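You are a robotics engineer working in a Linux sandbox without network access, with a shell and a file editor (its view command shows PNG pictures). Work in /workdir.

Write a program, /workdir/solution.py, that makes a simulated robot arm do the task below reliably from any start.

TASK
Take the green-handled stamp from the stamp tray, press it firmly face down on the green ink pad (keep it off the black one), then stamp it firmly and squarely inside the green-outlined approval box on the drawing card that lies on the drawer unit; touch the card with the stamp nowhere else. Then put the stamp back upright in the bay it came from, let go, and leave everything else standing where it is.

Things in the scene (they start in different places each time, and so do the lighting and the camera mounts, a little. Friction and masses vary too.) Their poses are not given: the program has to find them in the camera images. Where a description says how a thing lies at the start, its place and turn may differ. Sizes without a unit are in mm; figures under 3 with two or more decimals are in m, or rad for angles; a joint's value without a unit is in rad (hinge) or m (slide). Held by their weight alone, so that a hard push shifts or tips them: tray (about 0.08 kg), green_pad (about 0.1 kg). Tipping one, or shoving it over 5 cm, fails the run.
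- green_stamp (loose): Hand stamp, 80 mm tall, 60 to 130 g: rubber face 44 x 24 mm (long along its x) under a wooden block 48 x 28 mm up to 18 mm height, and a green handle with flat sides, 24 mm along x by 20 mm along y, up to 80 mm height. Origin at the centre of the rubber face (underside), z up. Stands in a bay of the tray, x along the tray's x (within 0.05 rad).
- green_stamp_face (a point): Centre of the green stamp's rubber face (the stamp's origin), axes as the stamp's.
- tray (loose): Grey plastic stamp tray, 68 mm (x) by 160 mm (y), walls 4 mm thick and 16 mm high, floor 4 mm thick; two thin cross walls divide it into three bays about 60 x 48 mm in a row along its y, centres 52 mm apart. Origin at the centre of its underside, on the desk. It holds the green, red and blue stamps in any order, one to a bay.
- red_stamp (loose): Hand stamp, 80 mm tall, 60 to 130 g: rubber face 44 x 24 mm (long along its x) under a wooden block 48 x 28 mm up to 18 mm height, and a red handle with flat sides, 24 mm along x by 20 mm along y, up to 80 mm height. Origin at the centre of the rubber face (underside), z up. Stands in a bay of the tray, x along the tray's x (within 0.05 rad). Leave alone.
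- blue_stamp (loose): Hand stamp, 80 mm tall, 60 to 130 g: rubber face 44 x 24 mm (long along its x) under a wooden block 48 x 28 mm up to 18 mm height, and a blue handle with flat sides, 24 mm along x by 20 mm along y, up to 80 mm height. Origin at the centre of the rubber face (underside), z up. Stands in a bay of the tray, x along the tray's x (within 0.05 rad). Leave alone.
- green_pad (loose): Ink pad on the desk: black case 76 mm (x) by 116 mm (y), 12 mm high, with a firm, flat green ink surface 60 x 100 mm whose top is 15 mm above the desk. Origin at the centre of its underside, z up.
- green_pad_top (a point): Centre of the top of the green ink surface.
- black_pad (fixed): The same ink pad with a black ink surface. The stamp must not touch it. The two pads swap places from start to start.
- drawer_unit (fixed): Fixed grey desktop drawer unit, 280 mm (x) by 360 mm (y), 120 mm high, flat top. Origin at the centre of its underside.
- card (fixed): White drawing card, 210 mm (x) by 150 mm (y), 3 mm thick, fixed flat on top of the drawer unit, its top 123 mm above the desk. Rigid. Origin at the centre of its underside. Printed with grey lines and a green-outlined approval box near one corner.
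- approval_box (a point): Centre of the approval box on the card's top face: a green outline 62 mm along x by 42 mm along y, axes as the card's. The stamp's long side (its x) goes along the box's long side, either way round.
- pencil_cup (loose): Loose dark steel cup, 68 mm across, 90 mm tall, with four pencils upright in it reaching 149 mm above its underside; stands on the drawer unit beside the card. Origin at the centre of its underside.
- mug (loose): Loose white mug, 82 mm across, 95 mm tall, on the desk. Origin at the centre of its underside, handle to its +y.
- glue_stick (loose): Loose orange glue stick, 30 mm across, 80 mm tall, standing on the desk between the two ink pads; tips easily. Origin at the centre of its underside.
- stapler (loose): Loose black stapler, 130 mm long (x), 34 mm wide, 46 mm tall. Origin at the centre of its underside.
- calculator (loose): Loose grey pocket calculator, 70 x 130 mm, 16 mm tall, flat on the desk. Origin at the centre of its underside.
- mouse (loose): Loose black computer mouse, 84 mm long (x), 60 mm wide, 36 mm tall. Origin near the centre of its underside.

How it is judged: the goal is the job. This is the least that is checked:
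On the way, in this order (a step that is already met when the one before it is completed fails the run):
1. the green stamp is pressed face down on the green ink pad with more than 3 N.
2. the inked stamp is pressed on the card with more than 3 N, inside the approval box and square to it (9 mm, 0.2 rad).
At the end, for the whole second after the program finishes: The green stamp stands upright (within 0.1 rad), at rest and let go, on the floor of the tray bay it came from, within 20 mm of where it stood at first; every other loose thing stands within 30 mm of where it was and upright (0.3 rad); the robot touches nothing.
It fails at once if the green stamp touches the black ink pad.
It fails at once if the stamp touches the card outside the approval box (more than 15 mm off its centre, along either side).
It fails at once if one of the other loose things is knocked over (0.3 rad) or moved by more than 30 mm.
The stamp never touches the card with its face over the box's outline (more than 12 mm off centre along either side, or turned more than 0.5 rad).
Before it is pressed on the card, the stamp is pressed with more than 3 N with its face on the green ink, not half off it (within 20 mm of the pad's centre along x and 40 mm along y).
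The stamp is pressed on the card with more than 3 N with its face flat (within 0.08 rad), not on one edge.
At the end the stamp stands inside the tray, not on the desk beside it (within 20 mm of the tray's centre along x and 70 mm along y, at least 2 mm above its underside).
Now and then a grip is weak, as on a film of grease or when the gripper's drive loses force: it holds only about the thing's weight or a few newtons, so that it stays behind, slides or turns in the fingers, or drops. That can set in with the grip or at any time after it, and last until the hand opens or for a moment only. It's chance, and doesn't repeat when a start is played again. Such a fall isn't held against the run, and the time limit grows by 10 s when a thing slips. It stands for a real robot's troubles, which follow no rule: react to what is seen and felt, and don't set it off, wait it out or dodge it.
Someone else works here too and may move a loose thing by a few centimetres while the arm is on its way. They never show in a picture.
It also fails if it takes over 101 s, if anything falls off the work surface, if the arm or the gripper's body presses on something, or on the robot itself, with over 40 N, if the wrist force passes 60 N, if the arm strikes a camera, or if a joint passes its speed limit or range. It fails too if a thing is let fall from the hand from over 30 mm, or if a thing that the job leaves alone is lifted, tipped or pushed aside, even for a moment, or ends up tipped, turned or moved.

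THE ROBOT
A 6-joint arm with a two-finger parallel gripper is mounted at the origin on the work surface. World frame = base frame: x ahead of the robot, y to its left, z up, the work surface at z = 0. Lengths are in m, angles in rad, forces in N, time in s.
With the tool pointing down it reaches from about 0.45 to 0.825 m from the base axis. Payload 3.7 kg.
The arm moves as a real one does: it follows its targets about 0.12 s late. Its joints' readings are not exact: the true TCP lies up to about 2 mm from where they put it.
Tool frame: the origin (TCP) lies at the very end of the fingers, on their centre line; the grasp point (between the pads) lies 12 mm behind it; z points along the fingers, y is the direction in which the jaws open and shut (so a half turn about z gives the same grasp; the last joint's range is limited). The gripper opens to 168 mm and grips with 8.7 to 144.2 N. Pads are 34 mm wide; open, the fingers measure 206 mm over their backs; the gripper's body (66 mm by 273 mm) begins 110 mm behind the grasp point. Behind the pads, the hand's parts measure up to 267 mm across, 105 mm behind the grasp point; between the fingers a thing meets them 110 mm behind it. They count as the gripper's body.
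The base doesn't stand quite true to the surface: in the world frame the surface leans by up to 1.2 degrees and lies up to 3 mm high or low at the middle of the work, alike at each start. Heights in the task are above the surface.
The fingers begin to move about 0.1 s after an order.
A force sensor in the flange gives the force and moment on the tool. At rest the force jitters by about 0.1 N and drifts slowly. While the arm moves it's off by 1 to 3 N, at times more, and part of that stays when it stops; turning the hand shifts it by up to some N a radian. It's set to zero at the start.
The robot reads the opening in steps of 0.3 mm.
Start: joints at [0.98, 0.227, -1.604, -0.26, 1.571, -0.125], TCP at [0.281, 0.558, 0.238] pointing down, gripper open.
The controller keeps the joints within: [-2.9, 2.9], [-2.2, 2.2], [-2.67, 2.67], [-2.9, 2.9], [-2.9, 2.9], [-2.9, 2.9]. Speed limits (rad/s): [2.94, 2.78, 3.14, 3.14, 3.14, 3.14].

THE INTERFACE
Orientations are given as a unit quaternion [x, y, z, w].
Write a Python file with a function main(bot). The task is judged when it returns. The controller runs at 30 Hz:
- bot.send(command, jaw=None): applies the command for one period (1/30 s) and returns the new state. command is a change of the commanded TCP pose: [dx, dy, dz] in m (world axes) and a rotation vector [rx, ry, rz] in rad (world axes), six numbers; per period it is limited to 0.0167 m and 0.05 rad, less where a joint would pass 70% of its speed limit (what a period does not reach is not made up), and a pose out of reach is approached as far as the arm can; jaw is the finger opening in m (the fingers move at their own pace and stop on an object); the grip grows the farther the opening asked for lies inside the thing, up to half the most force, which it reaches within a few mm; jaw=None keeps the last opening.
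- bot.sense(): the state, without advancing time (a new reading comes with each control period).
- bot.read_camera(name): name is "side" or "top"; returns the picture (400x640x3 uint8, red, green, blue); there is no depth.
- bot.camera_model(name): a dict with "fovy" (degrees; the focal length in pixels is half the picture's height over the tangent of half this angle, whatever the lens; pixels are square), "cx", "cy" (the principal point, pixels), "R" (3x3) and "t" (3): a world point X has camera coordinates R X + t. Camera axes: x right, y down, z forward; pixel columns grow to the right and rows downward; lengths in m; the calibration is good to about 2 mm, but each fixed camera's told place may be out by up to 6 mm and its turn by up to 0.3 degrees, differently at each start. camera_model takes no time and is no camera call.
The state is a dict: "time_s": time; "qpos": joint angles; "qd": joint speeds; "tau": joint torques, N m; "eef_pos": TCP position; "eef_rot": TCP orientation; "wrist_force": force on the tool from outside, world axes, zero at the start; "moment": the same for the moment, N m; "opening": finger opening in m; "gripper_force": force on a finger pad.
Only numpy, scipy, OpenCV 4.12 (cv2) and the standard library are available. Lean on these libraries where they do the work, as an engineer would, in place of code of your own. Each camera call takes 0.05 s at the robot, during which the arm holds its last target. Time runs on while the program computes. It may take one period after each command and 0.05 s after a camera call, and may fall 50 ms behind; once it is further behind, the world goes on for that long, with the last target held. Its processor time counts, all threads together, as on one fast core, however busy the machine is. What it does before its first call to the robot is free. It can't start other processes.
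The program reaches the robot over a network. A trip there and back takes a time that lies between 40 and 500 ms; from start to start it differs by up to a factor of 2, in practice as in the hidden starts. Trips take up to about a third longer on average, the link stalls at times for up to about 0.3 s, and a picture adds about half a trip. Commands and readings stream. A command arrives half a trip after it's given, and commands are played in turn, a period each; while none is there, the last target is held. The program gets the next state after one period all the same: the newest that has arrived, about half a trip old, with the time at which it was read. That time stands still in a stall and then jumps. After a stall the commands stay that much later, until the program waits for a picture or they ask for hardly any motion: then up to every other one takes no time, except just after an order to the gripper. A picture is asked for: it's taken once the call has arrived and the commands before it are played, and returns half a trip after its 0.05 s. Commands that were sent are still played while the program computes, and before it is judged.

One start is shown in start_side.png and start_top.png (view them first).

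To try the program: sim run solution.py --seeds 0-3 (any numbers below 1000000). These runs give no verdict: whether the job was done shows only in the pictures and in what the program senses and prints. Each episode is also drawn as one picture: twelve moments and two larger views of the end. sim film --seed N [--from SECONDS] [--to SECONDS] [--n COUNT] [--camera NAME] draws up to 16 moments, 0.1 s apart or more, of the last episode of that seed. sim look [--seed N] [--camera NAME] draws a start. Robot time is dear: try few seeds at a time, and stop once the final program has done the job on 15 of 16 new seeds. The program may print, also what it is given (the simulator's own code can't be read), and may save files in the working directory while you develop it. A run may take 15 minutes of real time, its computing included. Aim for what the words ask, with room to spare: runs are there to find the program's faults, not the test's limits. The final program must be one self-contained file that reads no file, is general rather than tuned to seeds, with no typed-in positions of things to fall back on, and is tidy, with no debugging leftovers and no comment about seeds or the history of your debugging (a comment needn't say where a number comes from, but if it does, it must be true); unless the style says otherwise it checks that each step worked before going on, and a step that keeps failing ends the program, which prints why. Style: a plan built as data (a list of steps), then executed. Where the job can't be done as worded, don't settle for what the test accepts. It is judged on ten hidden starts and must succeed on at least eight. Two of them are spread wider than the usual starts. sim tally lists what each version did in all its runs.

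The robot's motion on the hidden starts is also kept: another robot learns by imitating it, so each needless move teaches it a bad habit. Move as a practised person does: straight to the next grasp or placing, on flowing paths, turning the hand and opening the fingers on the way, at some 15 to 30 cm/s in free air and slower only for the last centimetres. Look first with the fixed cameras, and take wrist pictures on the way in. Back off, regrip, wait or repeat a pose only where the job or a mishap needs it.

View /workdir/start_side.png

View /workdir/start_top.png

```bash
cd /workdir; ls -la; sim --help; sim run --help; sim look --help; sim film --help; nproc; python3 -c "import cv2,scipy,sys;print(cv2.__version__,scipy.__version__,sys.version)"
```

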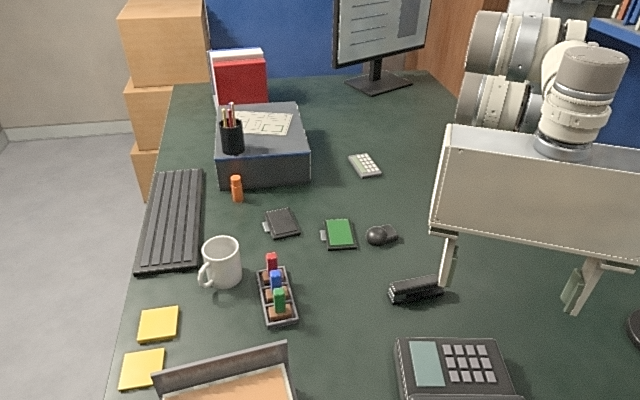

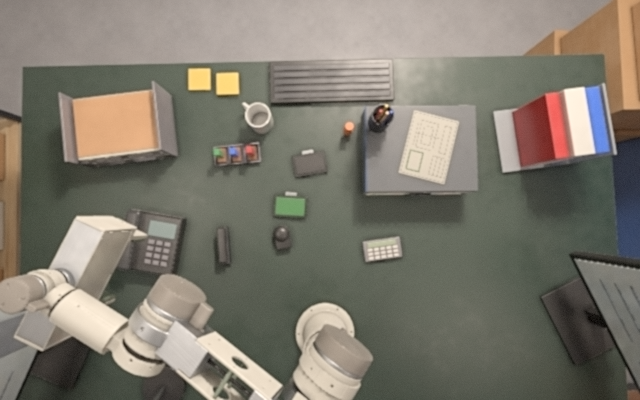

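```text
total 716
drwxr-xr-x  3 agent agent   4096 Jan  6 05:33 .
drwxr-xr-x 23 root  root    4096 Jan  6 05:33 ..
drwxr-xr-x  2 agent agent   4096 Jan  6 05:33 pics
-rw-r--r--  1 agent agent 394607 Jan  1  1970 start_side.png
-rw-r--r--  1 agent agent 321338 Jan  1  1970 start_top.png
usage: sim [-h] {run,look,film,tally} ...

positional arguments:
  {run,look,film,tally}

options:
  -h, --help            show this help message and exit
usage: sim run [-h] [--seeds SEEDS] [--film] program

positional arguments:
  program

options:
  -h, --help     show this help message and exit
  --seeds SEEDS
  --film
usage: sim look [-h] [--seed SEED] [--camera CAMERA]

options:
  -h, --help       show this help message and exit
  --seed SEED
  --camera CAMERA
usage: sim film [-h] [--seed SEED] [--from START] [--to STOP] [--n N]
                [--camera CAMERA]

options:
  -h, --help       show this help message and exit
  --seed SEED
  --from START
  --to STOP
  --n N
  --camera CAMERA
4
4.12.0 1.16.1 3.13.15 (main, Aug  5 2026, 12:25:43) [GCC 15.3.0]
```

```bash
cd /workdir; mkdir -p data; cat > grab.py <<'E'
import numpy as np, cv2, pickle, os, time
def main(bot):
    s=bot.sense(); print(s)
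    d={'s':s}
    for n in ('top','side'):
        d[n]=bot.read_camera(n); d[n+'_m']=bot.camera_model(n); print(n,d[n+'_m'], bot.sense()['time_s'])
    d['top2']=bot.read_camera('top');d['side2']=bot.read_camera('side')
    k=len(os.listdir('/workdir/data'))
    pickle.dump(d,open('/workdir/data/g%d.pkl'%k,'wb'))
E
sim run grab.py --seeds 0; ls data pics; sim look --seed 1; sim look --seed 1 --camera top; ls pics; sim tally
```

```text
seed 0: ran (2.44 s)
  peaks (forces smoothed over 0.04 s; joint_speed as a share of its limit): {'wrist_N': 0.04, 'joint_speed': 0.0}
  printed:
    {'time_s': 0.0, 'qpos': array([ 0.97988415,  0.22721662, -1.60420767, -0.25952375,  1.570798  ,
           -0.12513648]), 'qd': array([ 0.00129609, -0.00075467, -0.00280912, -0.0008268 , -0.00230519,
           -0.00010194]), 'tau': array([ 1.74229784e-01, -4.41525889e+01,  3.71790962e+01, -8.87007881e+00,
            5.04861389e-03,  1.95158718e-02]), 'eef_pos': array([0.28059889, 0.55826348, 0.2379968 ]), 'eef_rot': array([ 8.51209599e-01,  5.24825603e-01, -5.02794359e-04,  2.28076148e-04]), 'wrist_force': array([0., 0., 0.]), 'moment': array([-5.47648114e-05, -7.70558392e-04,  4.66118785e-04]), 'gripper_force': 0.0, 'opening': 0.168144}
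    top {'fovy': 58.632530254750414, 'cx': 320.0873554645704, 'cy': 198.25082390347254, 'R': array([[-0.0073388 , -0.99983871,  0.01639206],
           [-0.99803445,  0.00630335, -0.06234981],
           [ 0.06223643, -0.01681741, -0.99791974]]), 't': array([0.00868261, 0.46418957, 1.2073054 ])} 0.2083
    side {'fovy': 50.21007565454974, 'cx': 323.2906578530422, 'cy': 191.69906954232664, 'R': array([[-0.9767359 ,  0.21382483,  0.01630705],
           [ 0.10408504,  0.53918836, -0.83572855],
           [-0.18749209, -0.81458876, -0.5489006 ]]), 't': array([0.44691344, 0.02616327, 1.28711095])} 0.5
1 run
data:
g0.pkl

pics:
picture: /workdir/pics/look_1.png
picture: /workdir/pics/look_2.png
look_1.png
look_2.png
version 1, grab.py: 1 runs, on seeds 0; peak wrist force 0 N, highest fall 0 mm, largest shift of a thing to be left alone 0 mm
The program as it stands hasn't run.
```

```bash
cd /workdir; python3 -c "
import cv2,pickle,numpy as np
for i in (1,2): print(cv2.imread('pics/look_%d.png'%i).shape)
d=pickle.load(open('data/g0.pkl','rb'))
print(np.std(d['top'].astype(float)-d['top2']),np.std(d['side'].astype(float)-d['side2']))
cv2.imwrite('a.png',cv2.resize(d['top'][70:270,180:500,::-1],None,fx=5,fy=5,interpolation=cv2.INTER_CUBIC))
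cv2.imwrite('b.png',cv2.resize(d['side'][80:340,170:430,::-1],None,fx=5,fy=5,interpolation=cv2.INTER_CUBIC))
"
```

View /workdir/a.png

View /workdir/b.png

View /workdir/pics/look_1.png

View /workdir/pics/look_2.png

```text
(400, 640, 3)
(400, 640, 3)
2.3356129714788105 4.117373672406335
```

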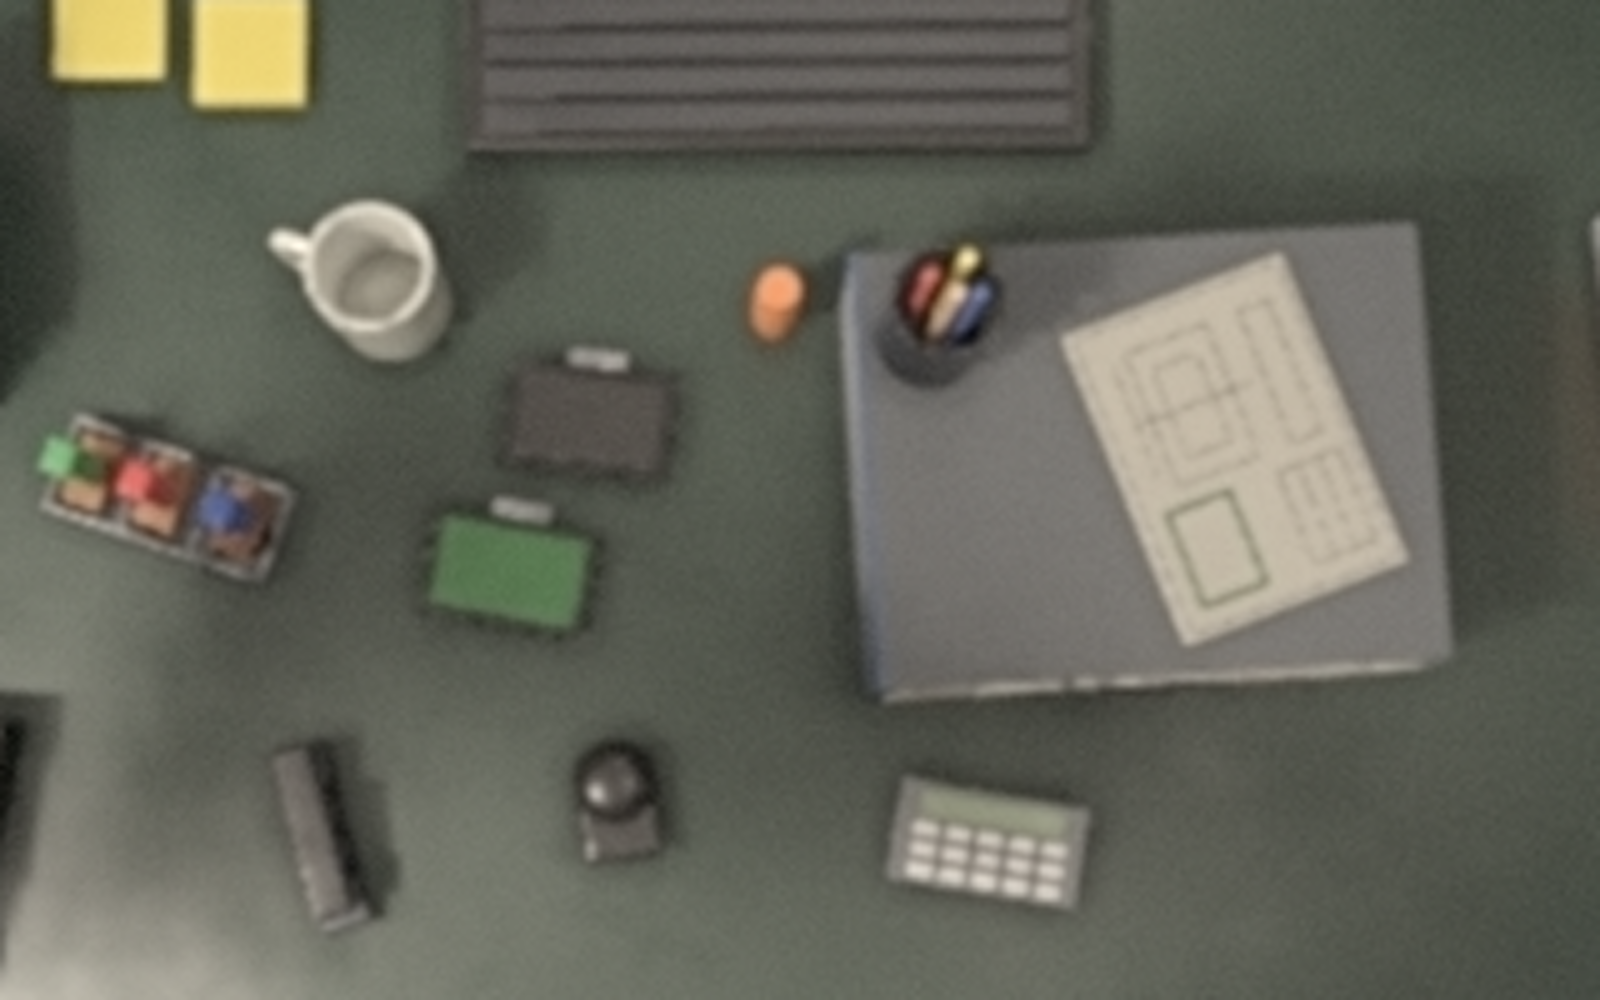

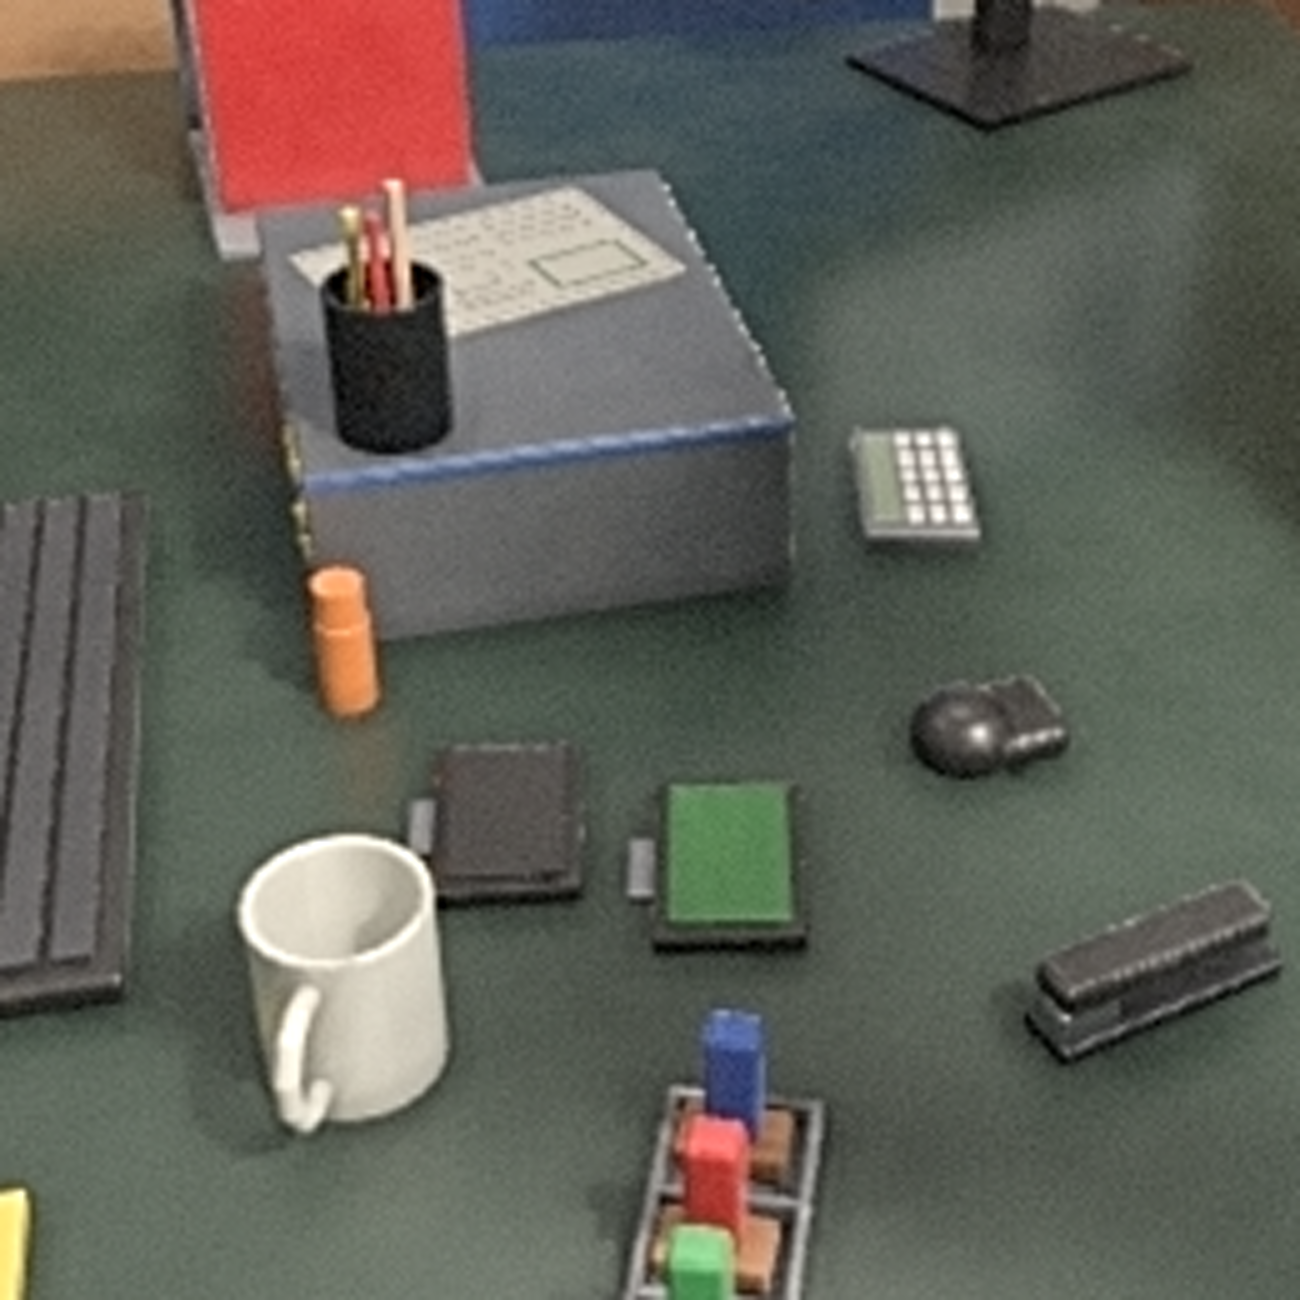

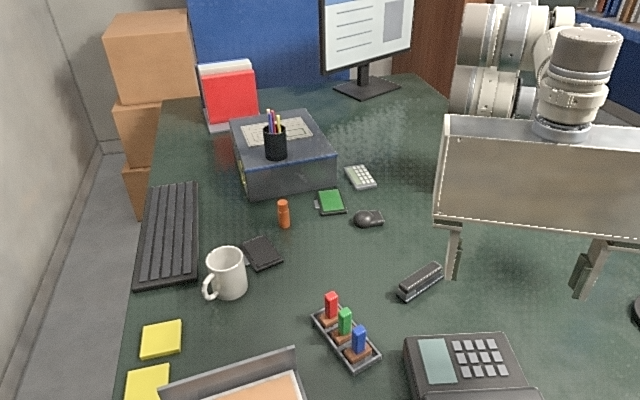

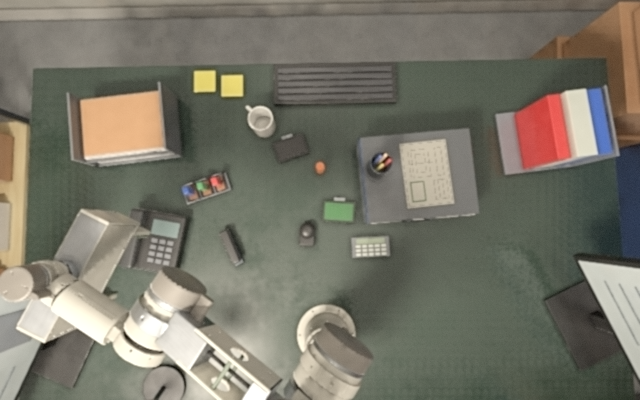

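```bash
cd /workdir; mkdir -p looks; for s in $(seq 0 39); do for c in top side; do p=$(sim look --seed $s --camera $c | awk '{print $2}'); mv $p looks/${c}_$s.png; done; done; python3 -c "
import cv2,numpy as np
for k in range(2):
  cv2.imwrite('m%d.png'%k,np.vstack([np.hstack([cv2.imread('looks/top_%d.png'%(k*20+r*4+c))[50:300,120:530] for c in range(4)]) for r in range(5)]))
  cv2.imwrite('n%d.png'%k,np.vstack([np.hstack([cv2.imread('looks/side_%d.png'%(k*20+r*5+c))[60:400,150:500] for c in range(5)]) for r in range(4)]))
"; sim tally
```

View /workdir/m0.png

View /workdir/m1.png

View /workdir/n0.png

View /workdir/n1.png

```text
version 1, grab.py: 1 runs, on seeds 0; peak wrist force 0 N, highest fall 0 mm, largest shift of a thing to be left alone 0 mm
The program as it stands hasn't run.
```

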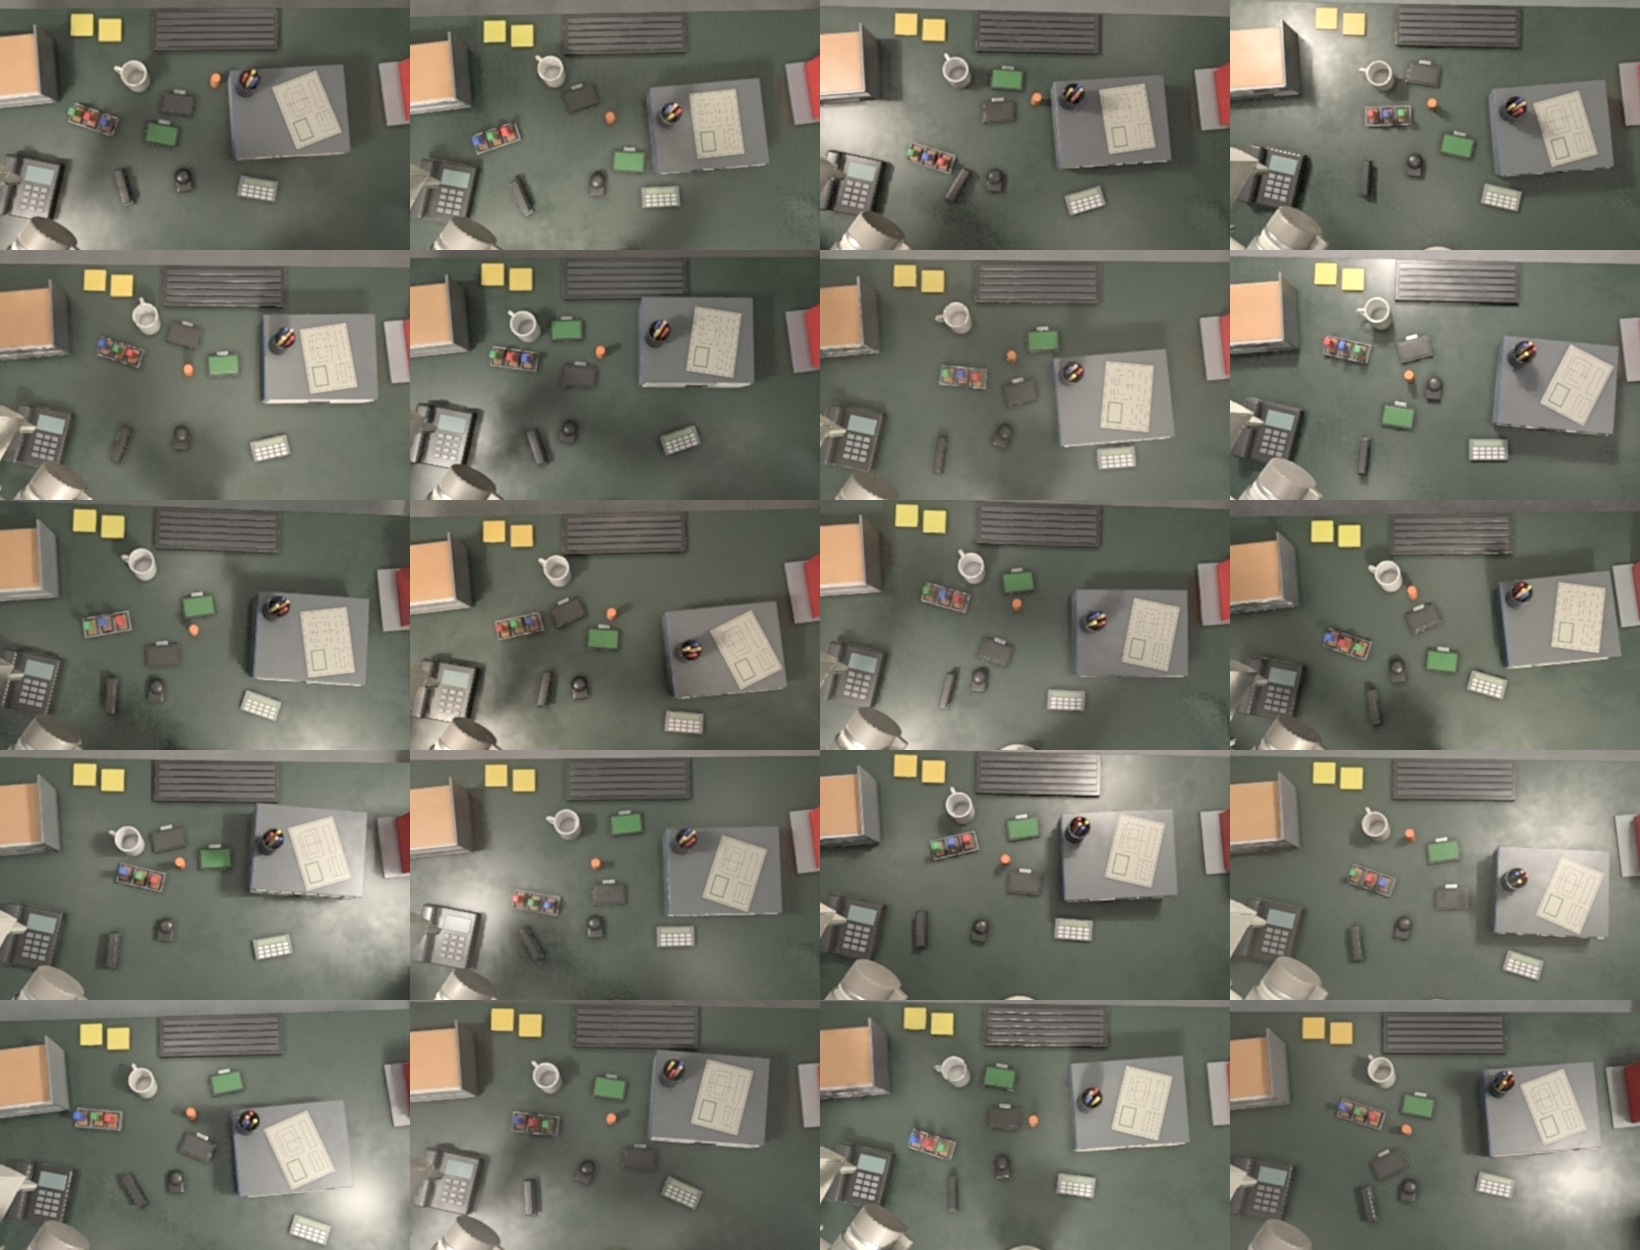

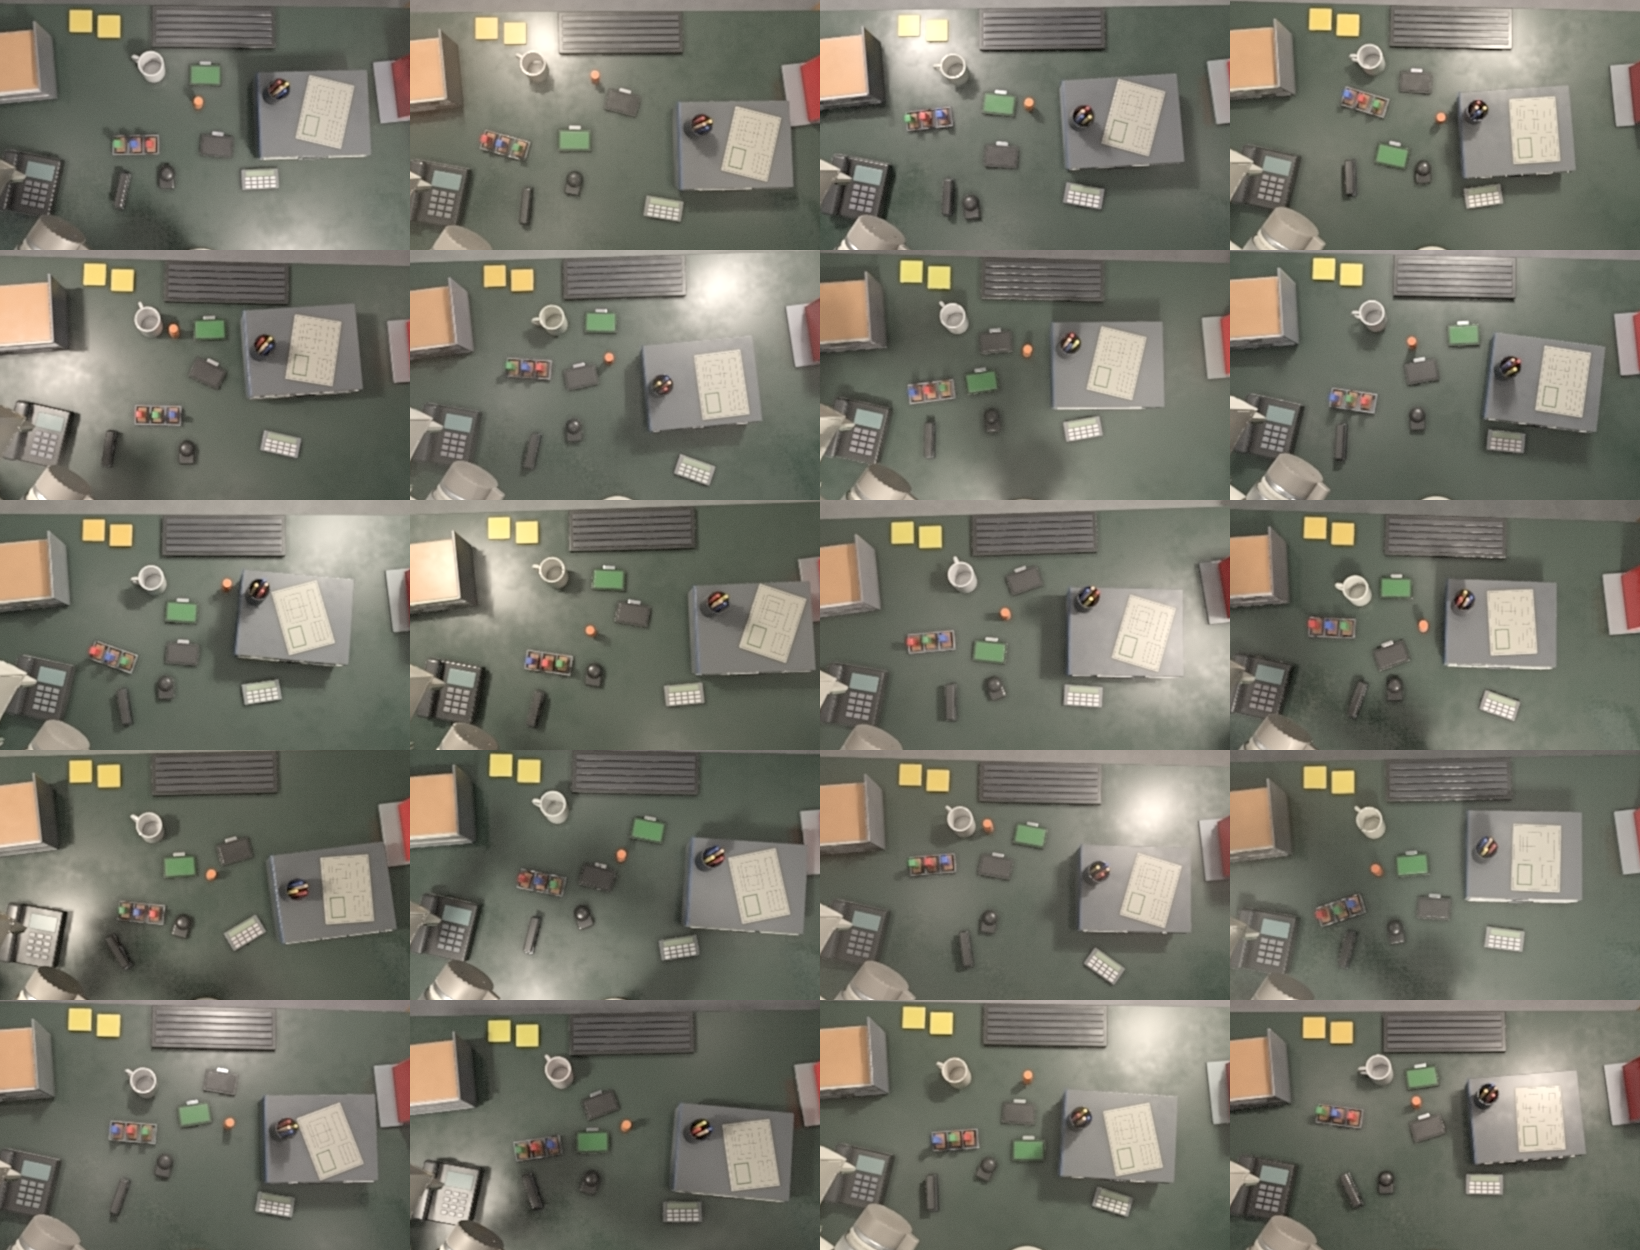

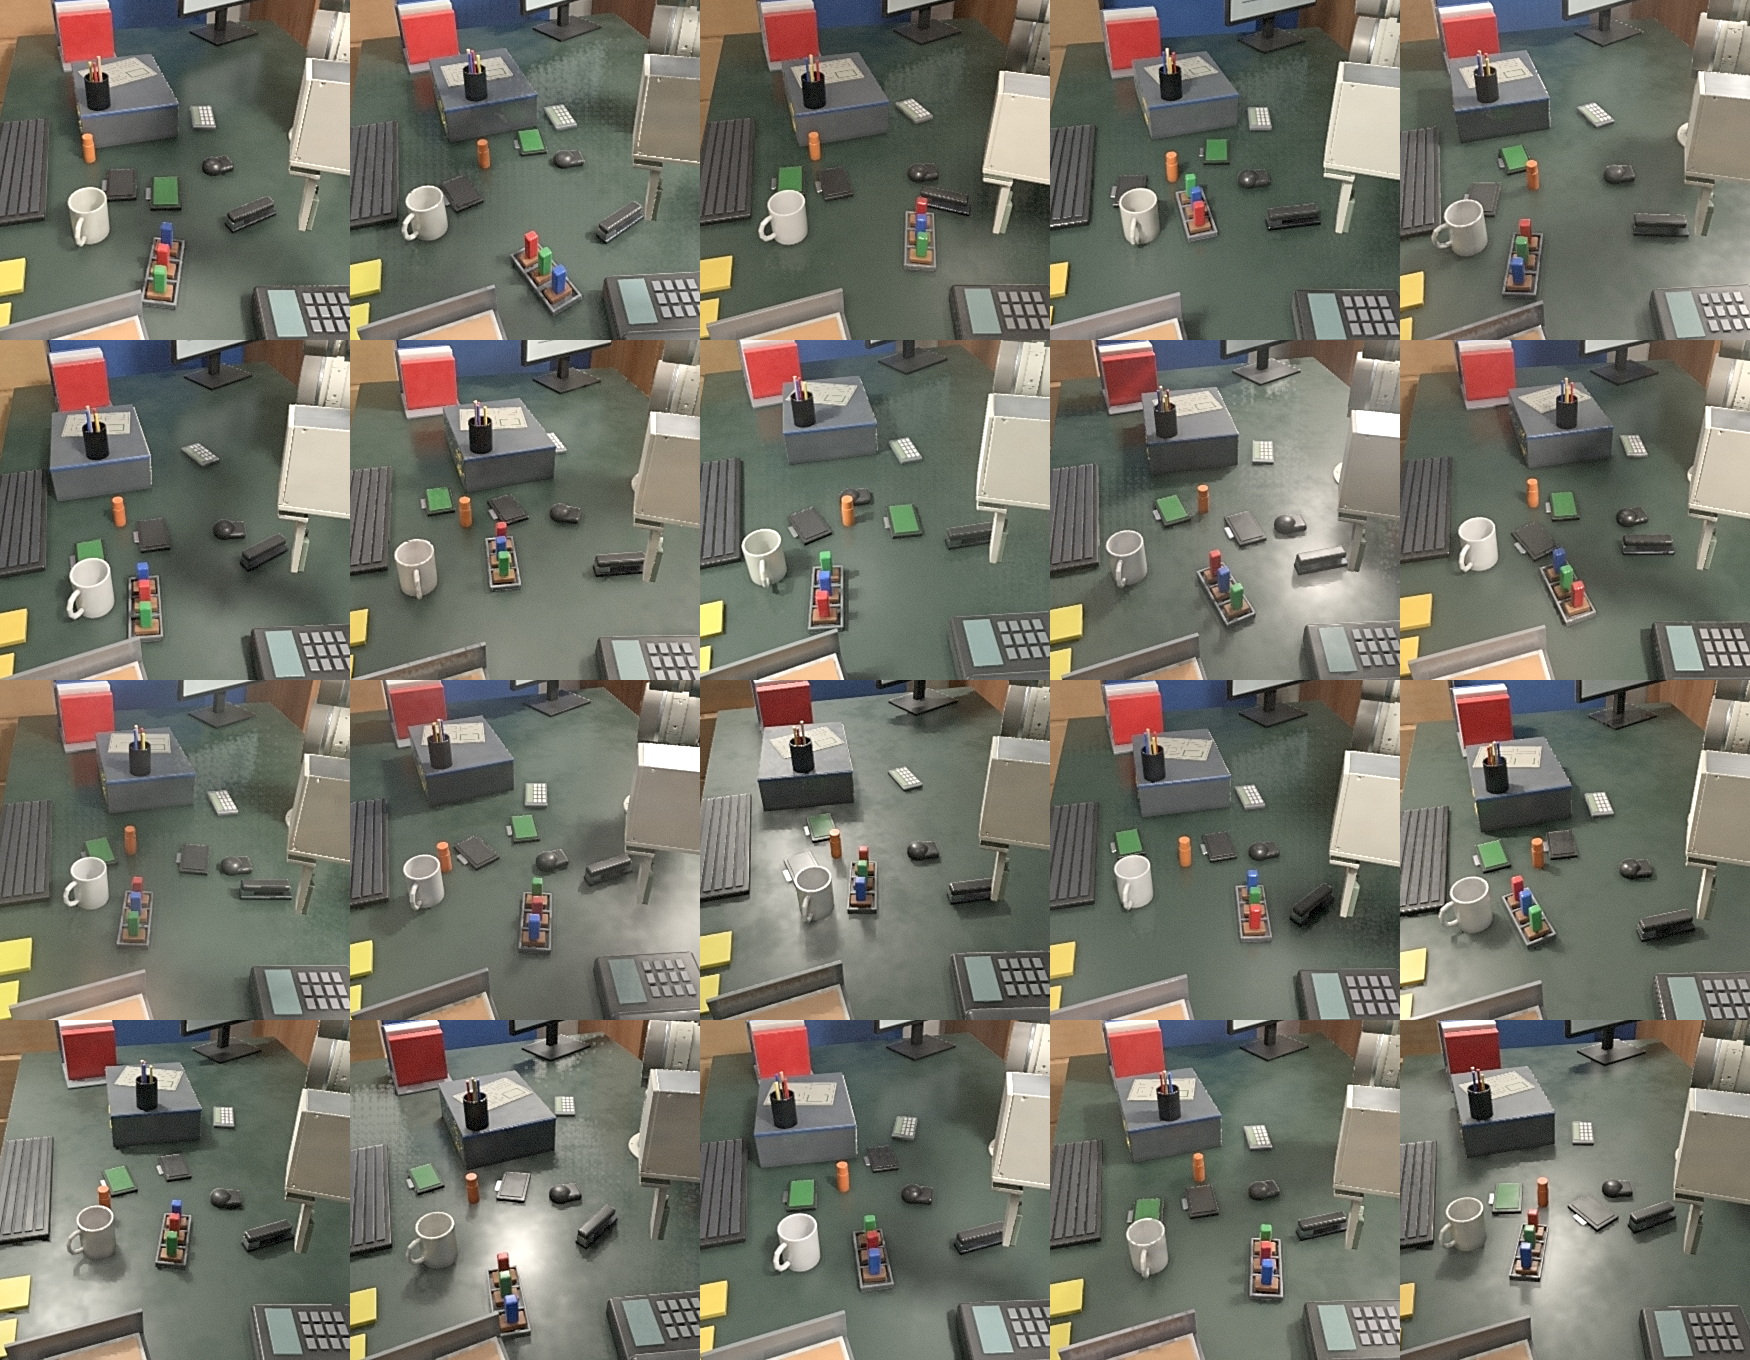

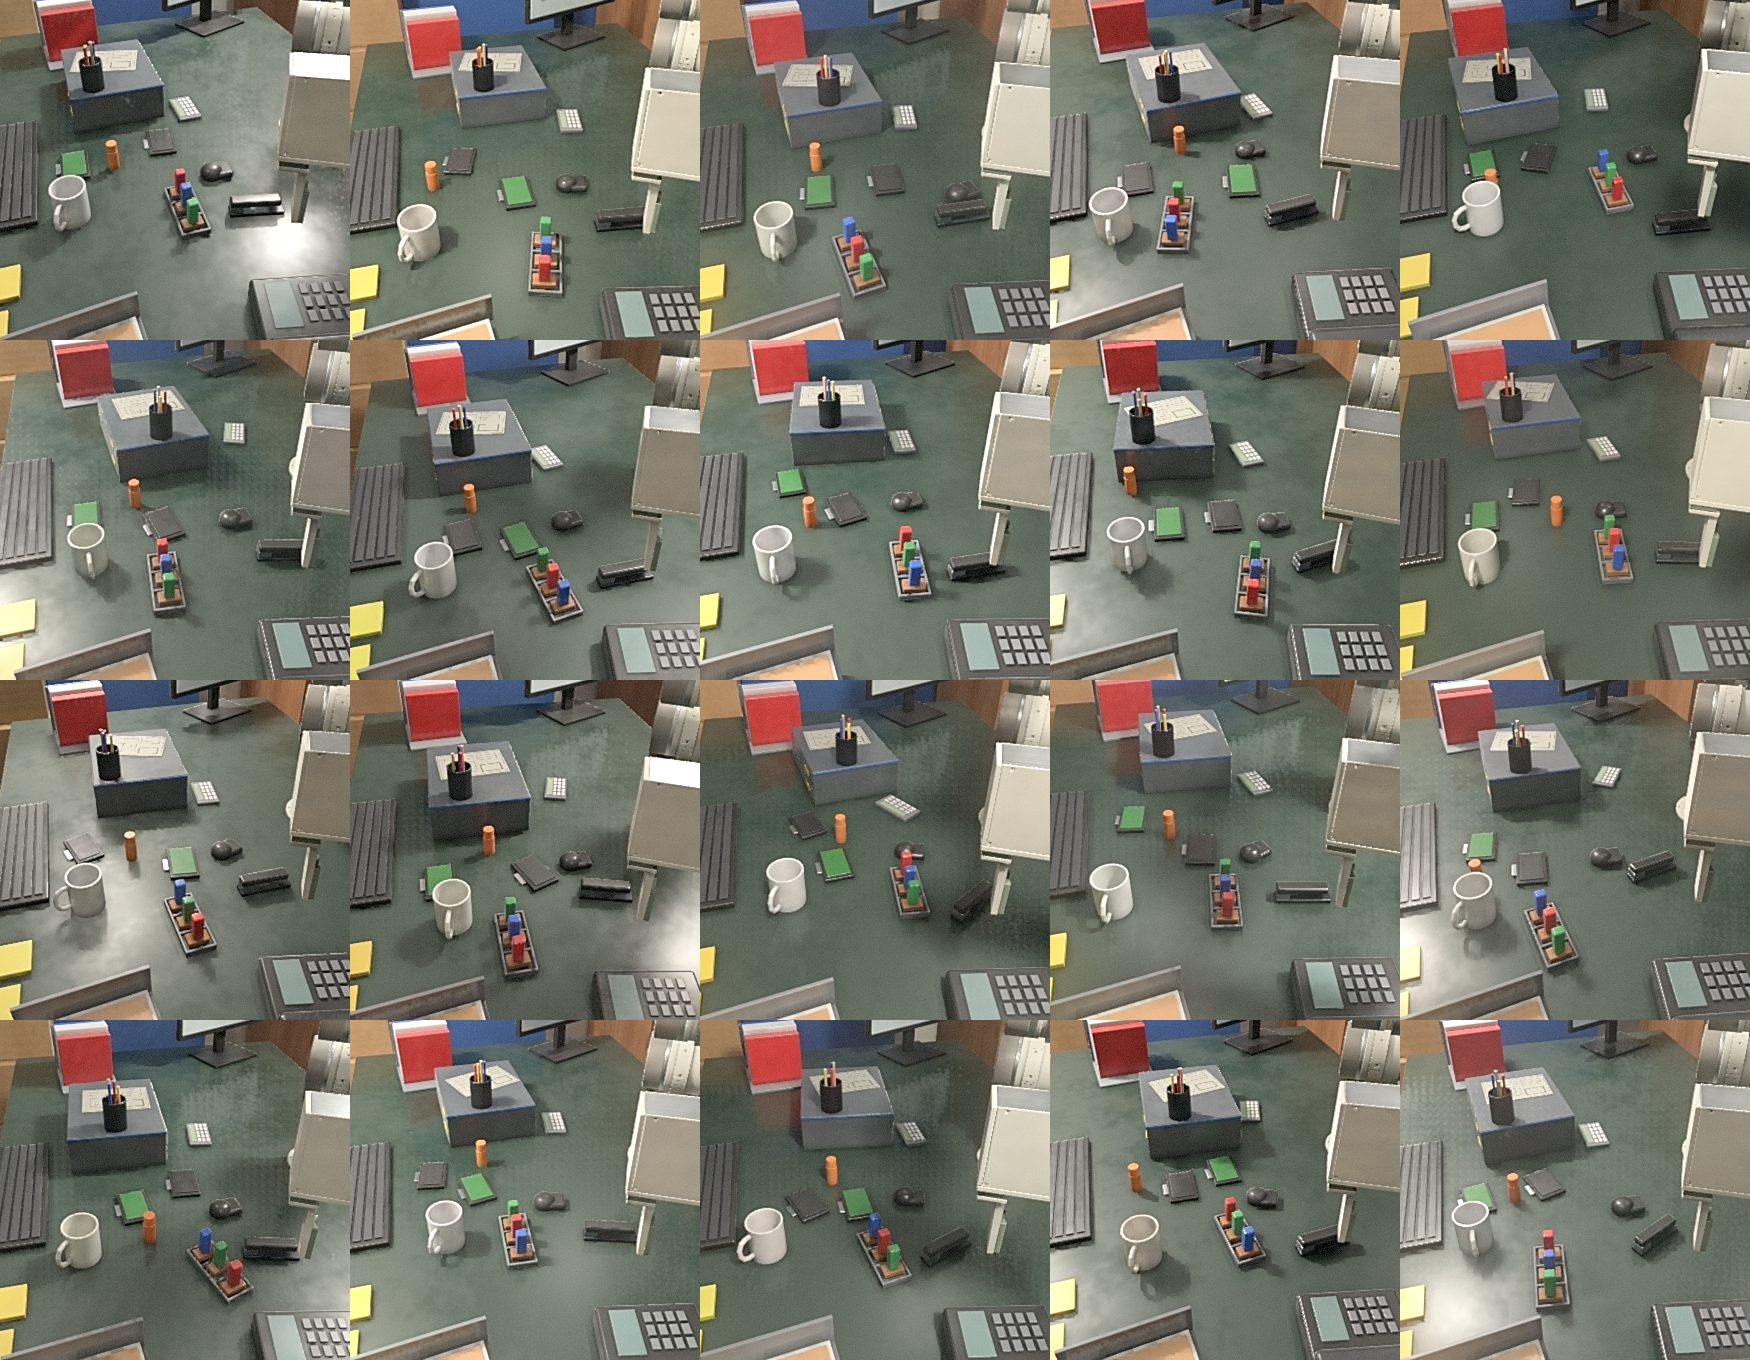

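```bash
cd /workdir; cat > grab.py <<'E'
import numpy as np, pickle, os
def main(bot):
    d={'s':bot.sense()}
    for n in ('top','side'):
        d[n]=bot.read_camera(n); m=d[n+'_m']=bot.camera_model(n); print(n,np.round(-m['R'].T@m['t'],3),round(m['fovy'],2),round(m['cx'],1),round(m['cy'],1), bot.sense()['time_s'])
    pickle.dump(d,open('/workdir/data/t%d.pkl'%(int(d['top_m']['cx']*1e6)),'wb'))
E
sim run grab.py --seeds 1-7 | grep -v peaks; python3 - <<'E'
import pickle,glob,cv2,numpy as np,os
for f in glob.glob('data/t*.pkl'):
    d=pickle.load(open(f,'rb'))
    e=[np.abs(cv2.imread('looks/top_%d.png'%s)[...,::-1].astype(float)-d['top']).mean() for s in range(40)]
    s=int(np.argmin(e)); print(s,min(e)); os.rename(f,'data/g%d.pkl'%s)
E
```

```bash
cd /workdir; cat > util.py <<'E'
import numpy as np,cv2,pickle
def K(m):
    f=200/np.tan(np.radians(m['fovy'])/2); return np.array([[f,0,m['cx']],[0,f,m['cy']],[0,0,1]])
def proj(m,X):
    p=(np.asarray(X)@m['R'].T+m['t'])@K(m).T; return p[...,:2]/p[...,2:]
def back(m,uv,z):
    C=-m['R'].T@m['t']; d=m['R'].T@np.linalg.solve(K(m),[uv[0],uv[1],1]); return C+d*(z-C[2])/d[2]
E
python3 - <<'E'
import cv2,numpy as np,pickle
from util import *
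rows=[]
for s in (0,1,8,17):
    pass
d=pickle.load(open('data/g0.pkl','rb'))
a=cv2.resize(d['side'][280:370,270:360,::-1],None,fx=9,fy=9,interpolation=cv2.INTER_NEAREST)
b=cv2.resize(d['top'][125:215,170:260,::-1],None,fx=9,fy=9,interpolation=cv2.INTER_NEAREST)
c=cv2.resize(d['side'][230:320,410:640,::-1],None,fx=7,fy=7,interpolation=cv2.INTER_CUBIC)
c=np.pad(c,((0,0),(0,10),(0,0)))
cv2.imwrite('a.png',np.vstack([np.hstack([a,b]),c]))
# straightness of desk edge
for s in (0,1,4,8):
    im=cv2.imread('looks/top_%d.png'%s).astype(np.float32); g=cv2.GaussianBlur(im[...,2]+im[...,0],(0,0),1)
    xs=np.array([x for x in range(50,520,6) if not 255<x<410]); ys=[]
    for x in xs:
        p=-np.gradient(g[40:85,x-2:x+3].mean(1)); i=p[1:-1].argmax()+1; ys.append(40+i+0.5*(p[i-1]-p[i+1])/(p[i-1]-2*p[i]+p[i+1]))
    ys=np.array(ys); k=np.ones(len(xs),bool)
    for _ in range(4):
        c=np.polyfit((xs[k]-320)/300,ys[k],2); r=ys-np.polyval(c,(xs-320)/300); k=abs(r)<max(.4,2*np.median(abs(r)))
    print(s,c,r[k].std(),k.mean())
E
```

View /workdir/a.png

```text
seed 1: ran (1.68 s)
  printed:
    top [0.371 0.037 1.255] 58.63 320.1 198.3 0.1417
    side [0.675 0.953 0.735] 50.21 323.3 191.7 0.3417
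seed 2: ran (1.64 s)
  printed:
    top [0.382 0.054 1.26 ] 58.63 320.1 198.3 0.125
    side [0.671 0.958 0.757] 50.21 323.3 191.7 0.3
seed 3: ran (1.82 s)
  printed:
    top [0.395 0.037 1.261] 58.63 320.1 198.3 0.1917
    side [0.655 0.963 0.721] 50.21 323.3 191.7 0.4583
seed 4: ran (1.8 s)
  printed:
    top [0.372 0.024 1.258] 58.63 320.1 198.3 0.1833
    side [0.69  0.926 0.75 ] 50.21 323.3 191.7 0.4333
seed 5: ran (1.84 s)
  printed:
    top [0.381 0.049 1.245] 58.63 320.1 198.3 0.2
    side [0.658 0.95  0.741] 50.21 323.3 191.7 0.4667
seed 6: ran (1.8 s)
  printed:
    top [0.408 0.023 1.248] 58.63 320.1 198.3 0.1833
    side [0.675 0.94  0.734] 50.21 323.3 191.7 0.4333
seed 7: ran (1.72 s)
  printed:
    top [0.368 0.027 1.239] 58.63 320.1 198.3 0.1667
    side [0.657 0.935 0.742] 50.21 323.3 191.7 0.375
7 run
6 1.6228815104166667
```

```text
0 [-0.25894013 -0.75418905 57.82088433] 0.14241553089009126 0.8333333333333334
1 [ 0.24966204 -5.61249832 62.43245482] 0.1574833003903339 1.0
4 [-0.18986084  2.79631693 65.00378021] 0.10897680454342099 1.0
8 [ 0.43982348 11.03178791 57.24330785] 0.19182083360245947 0.9074074074074074
```

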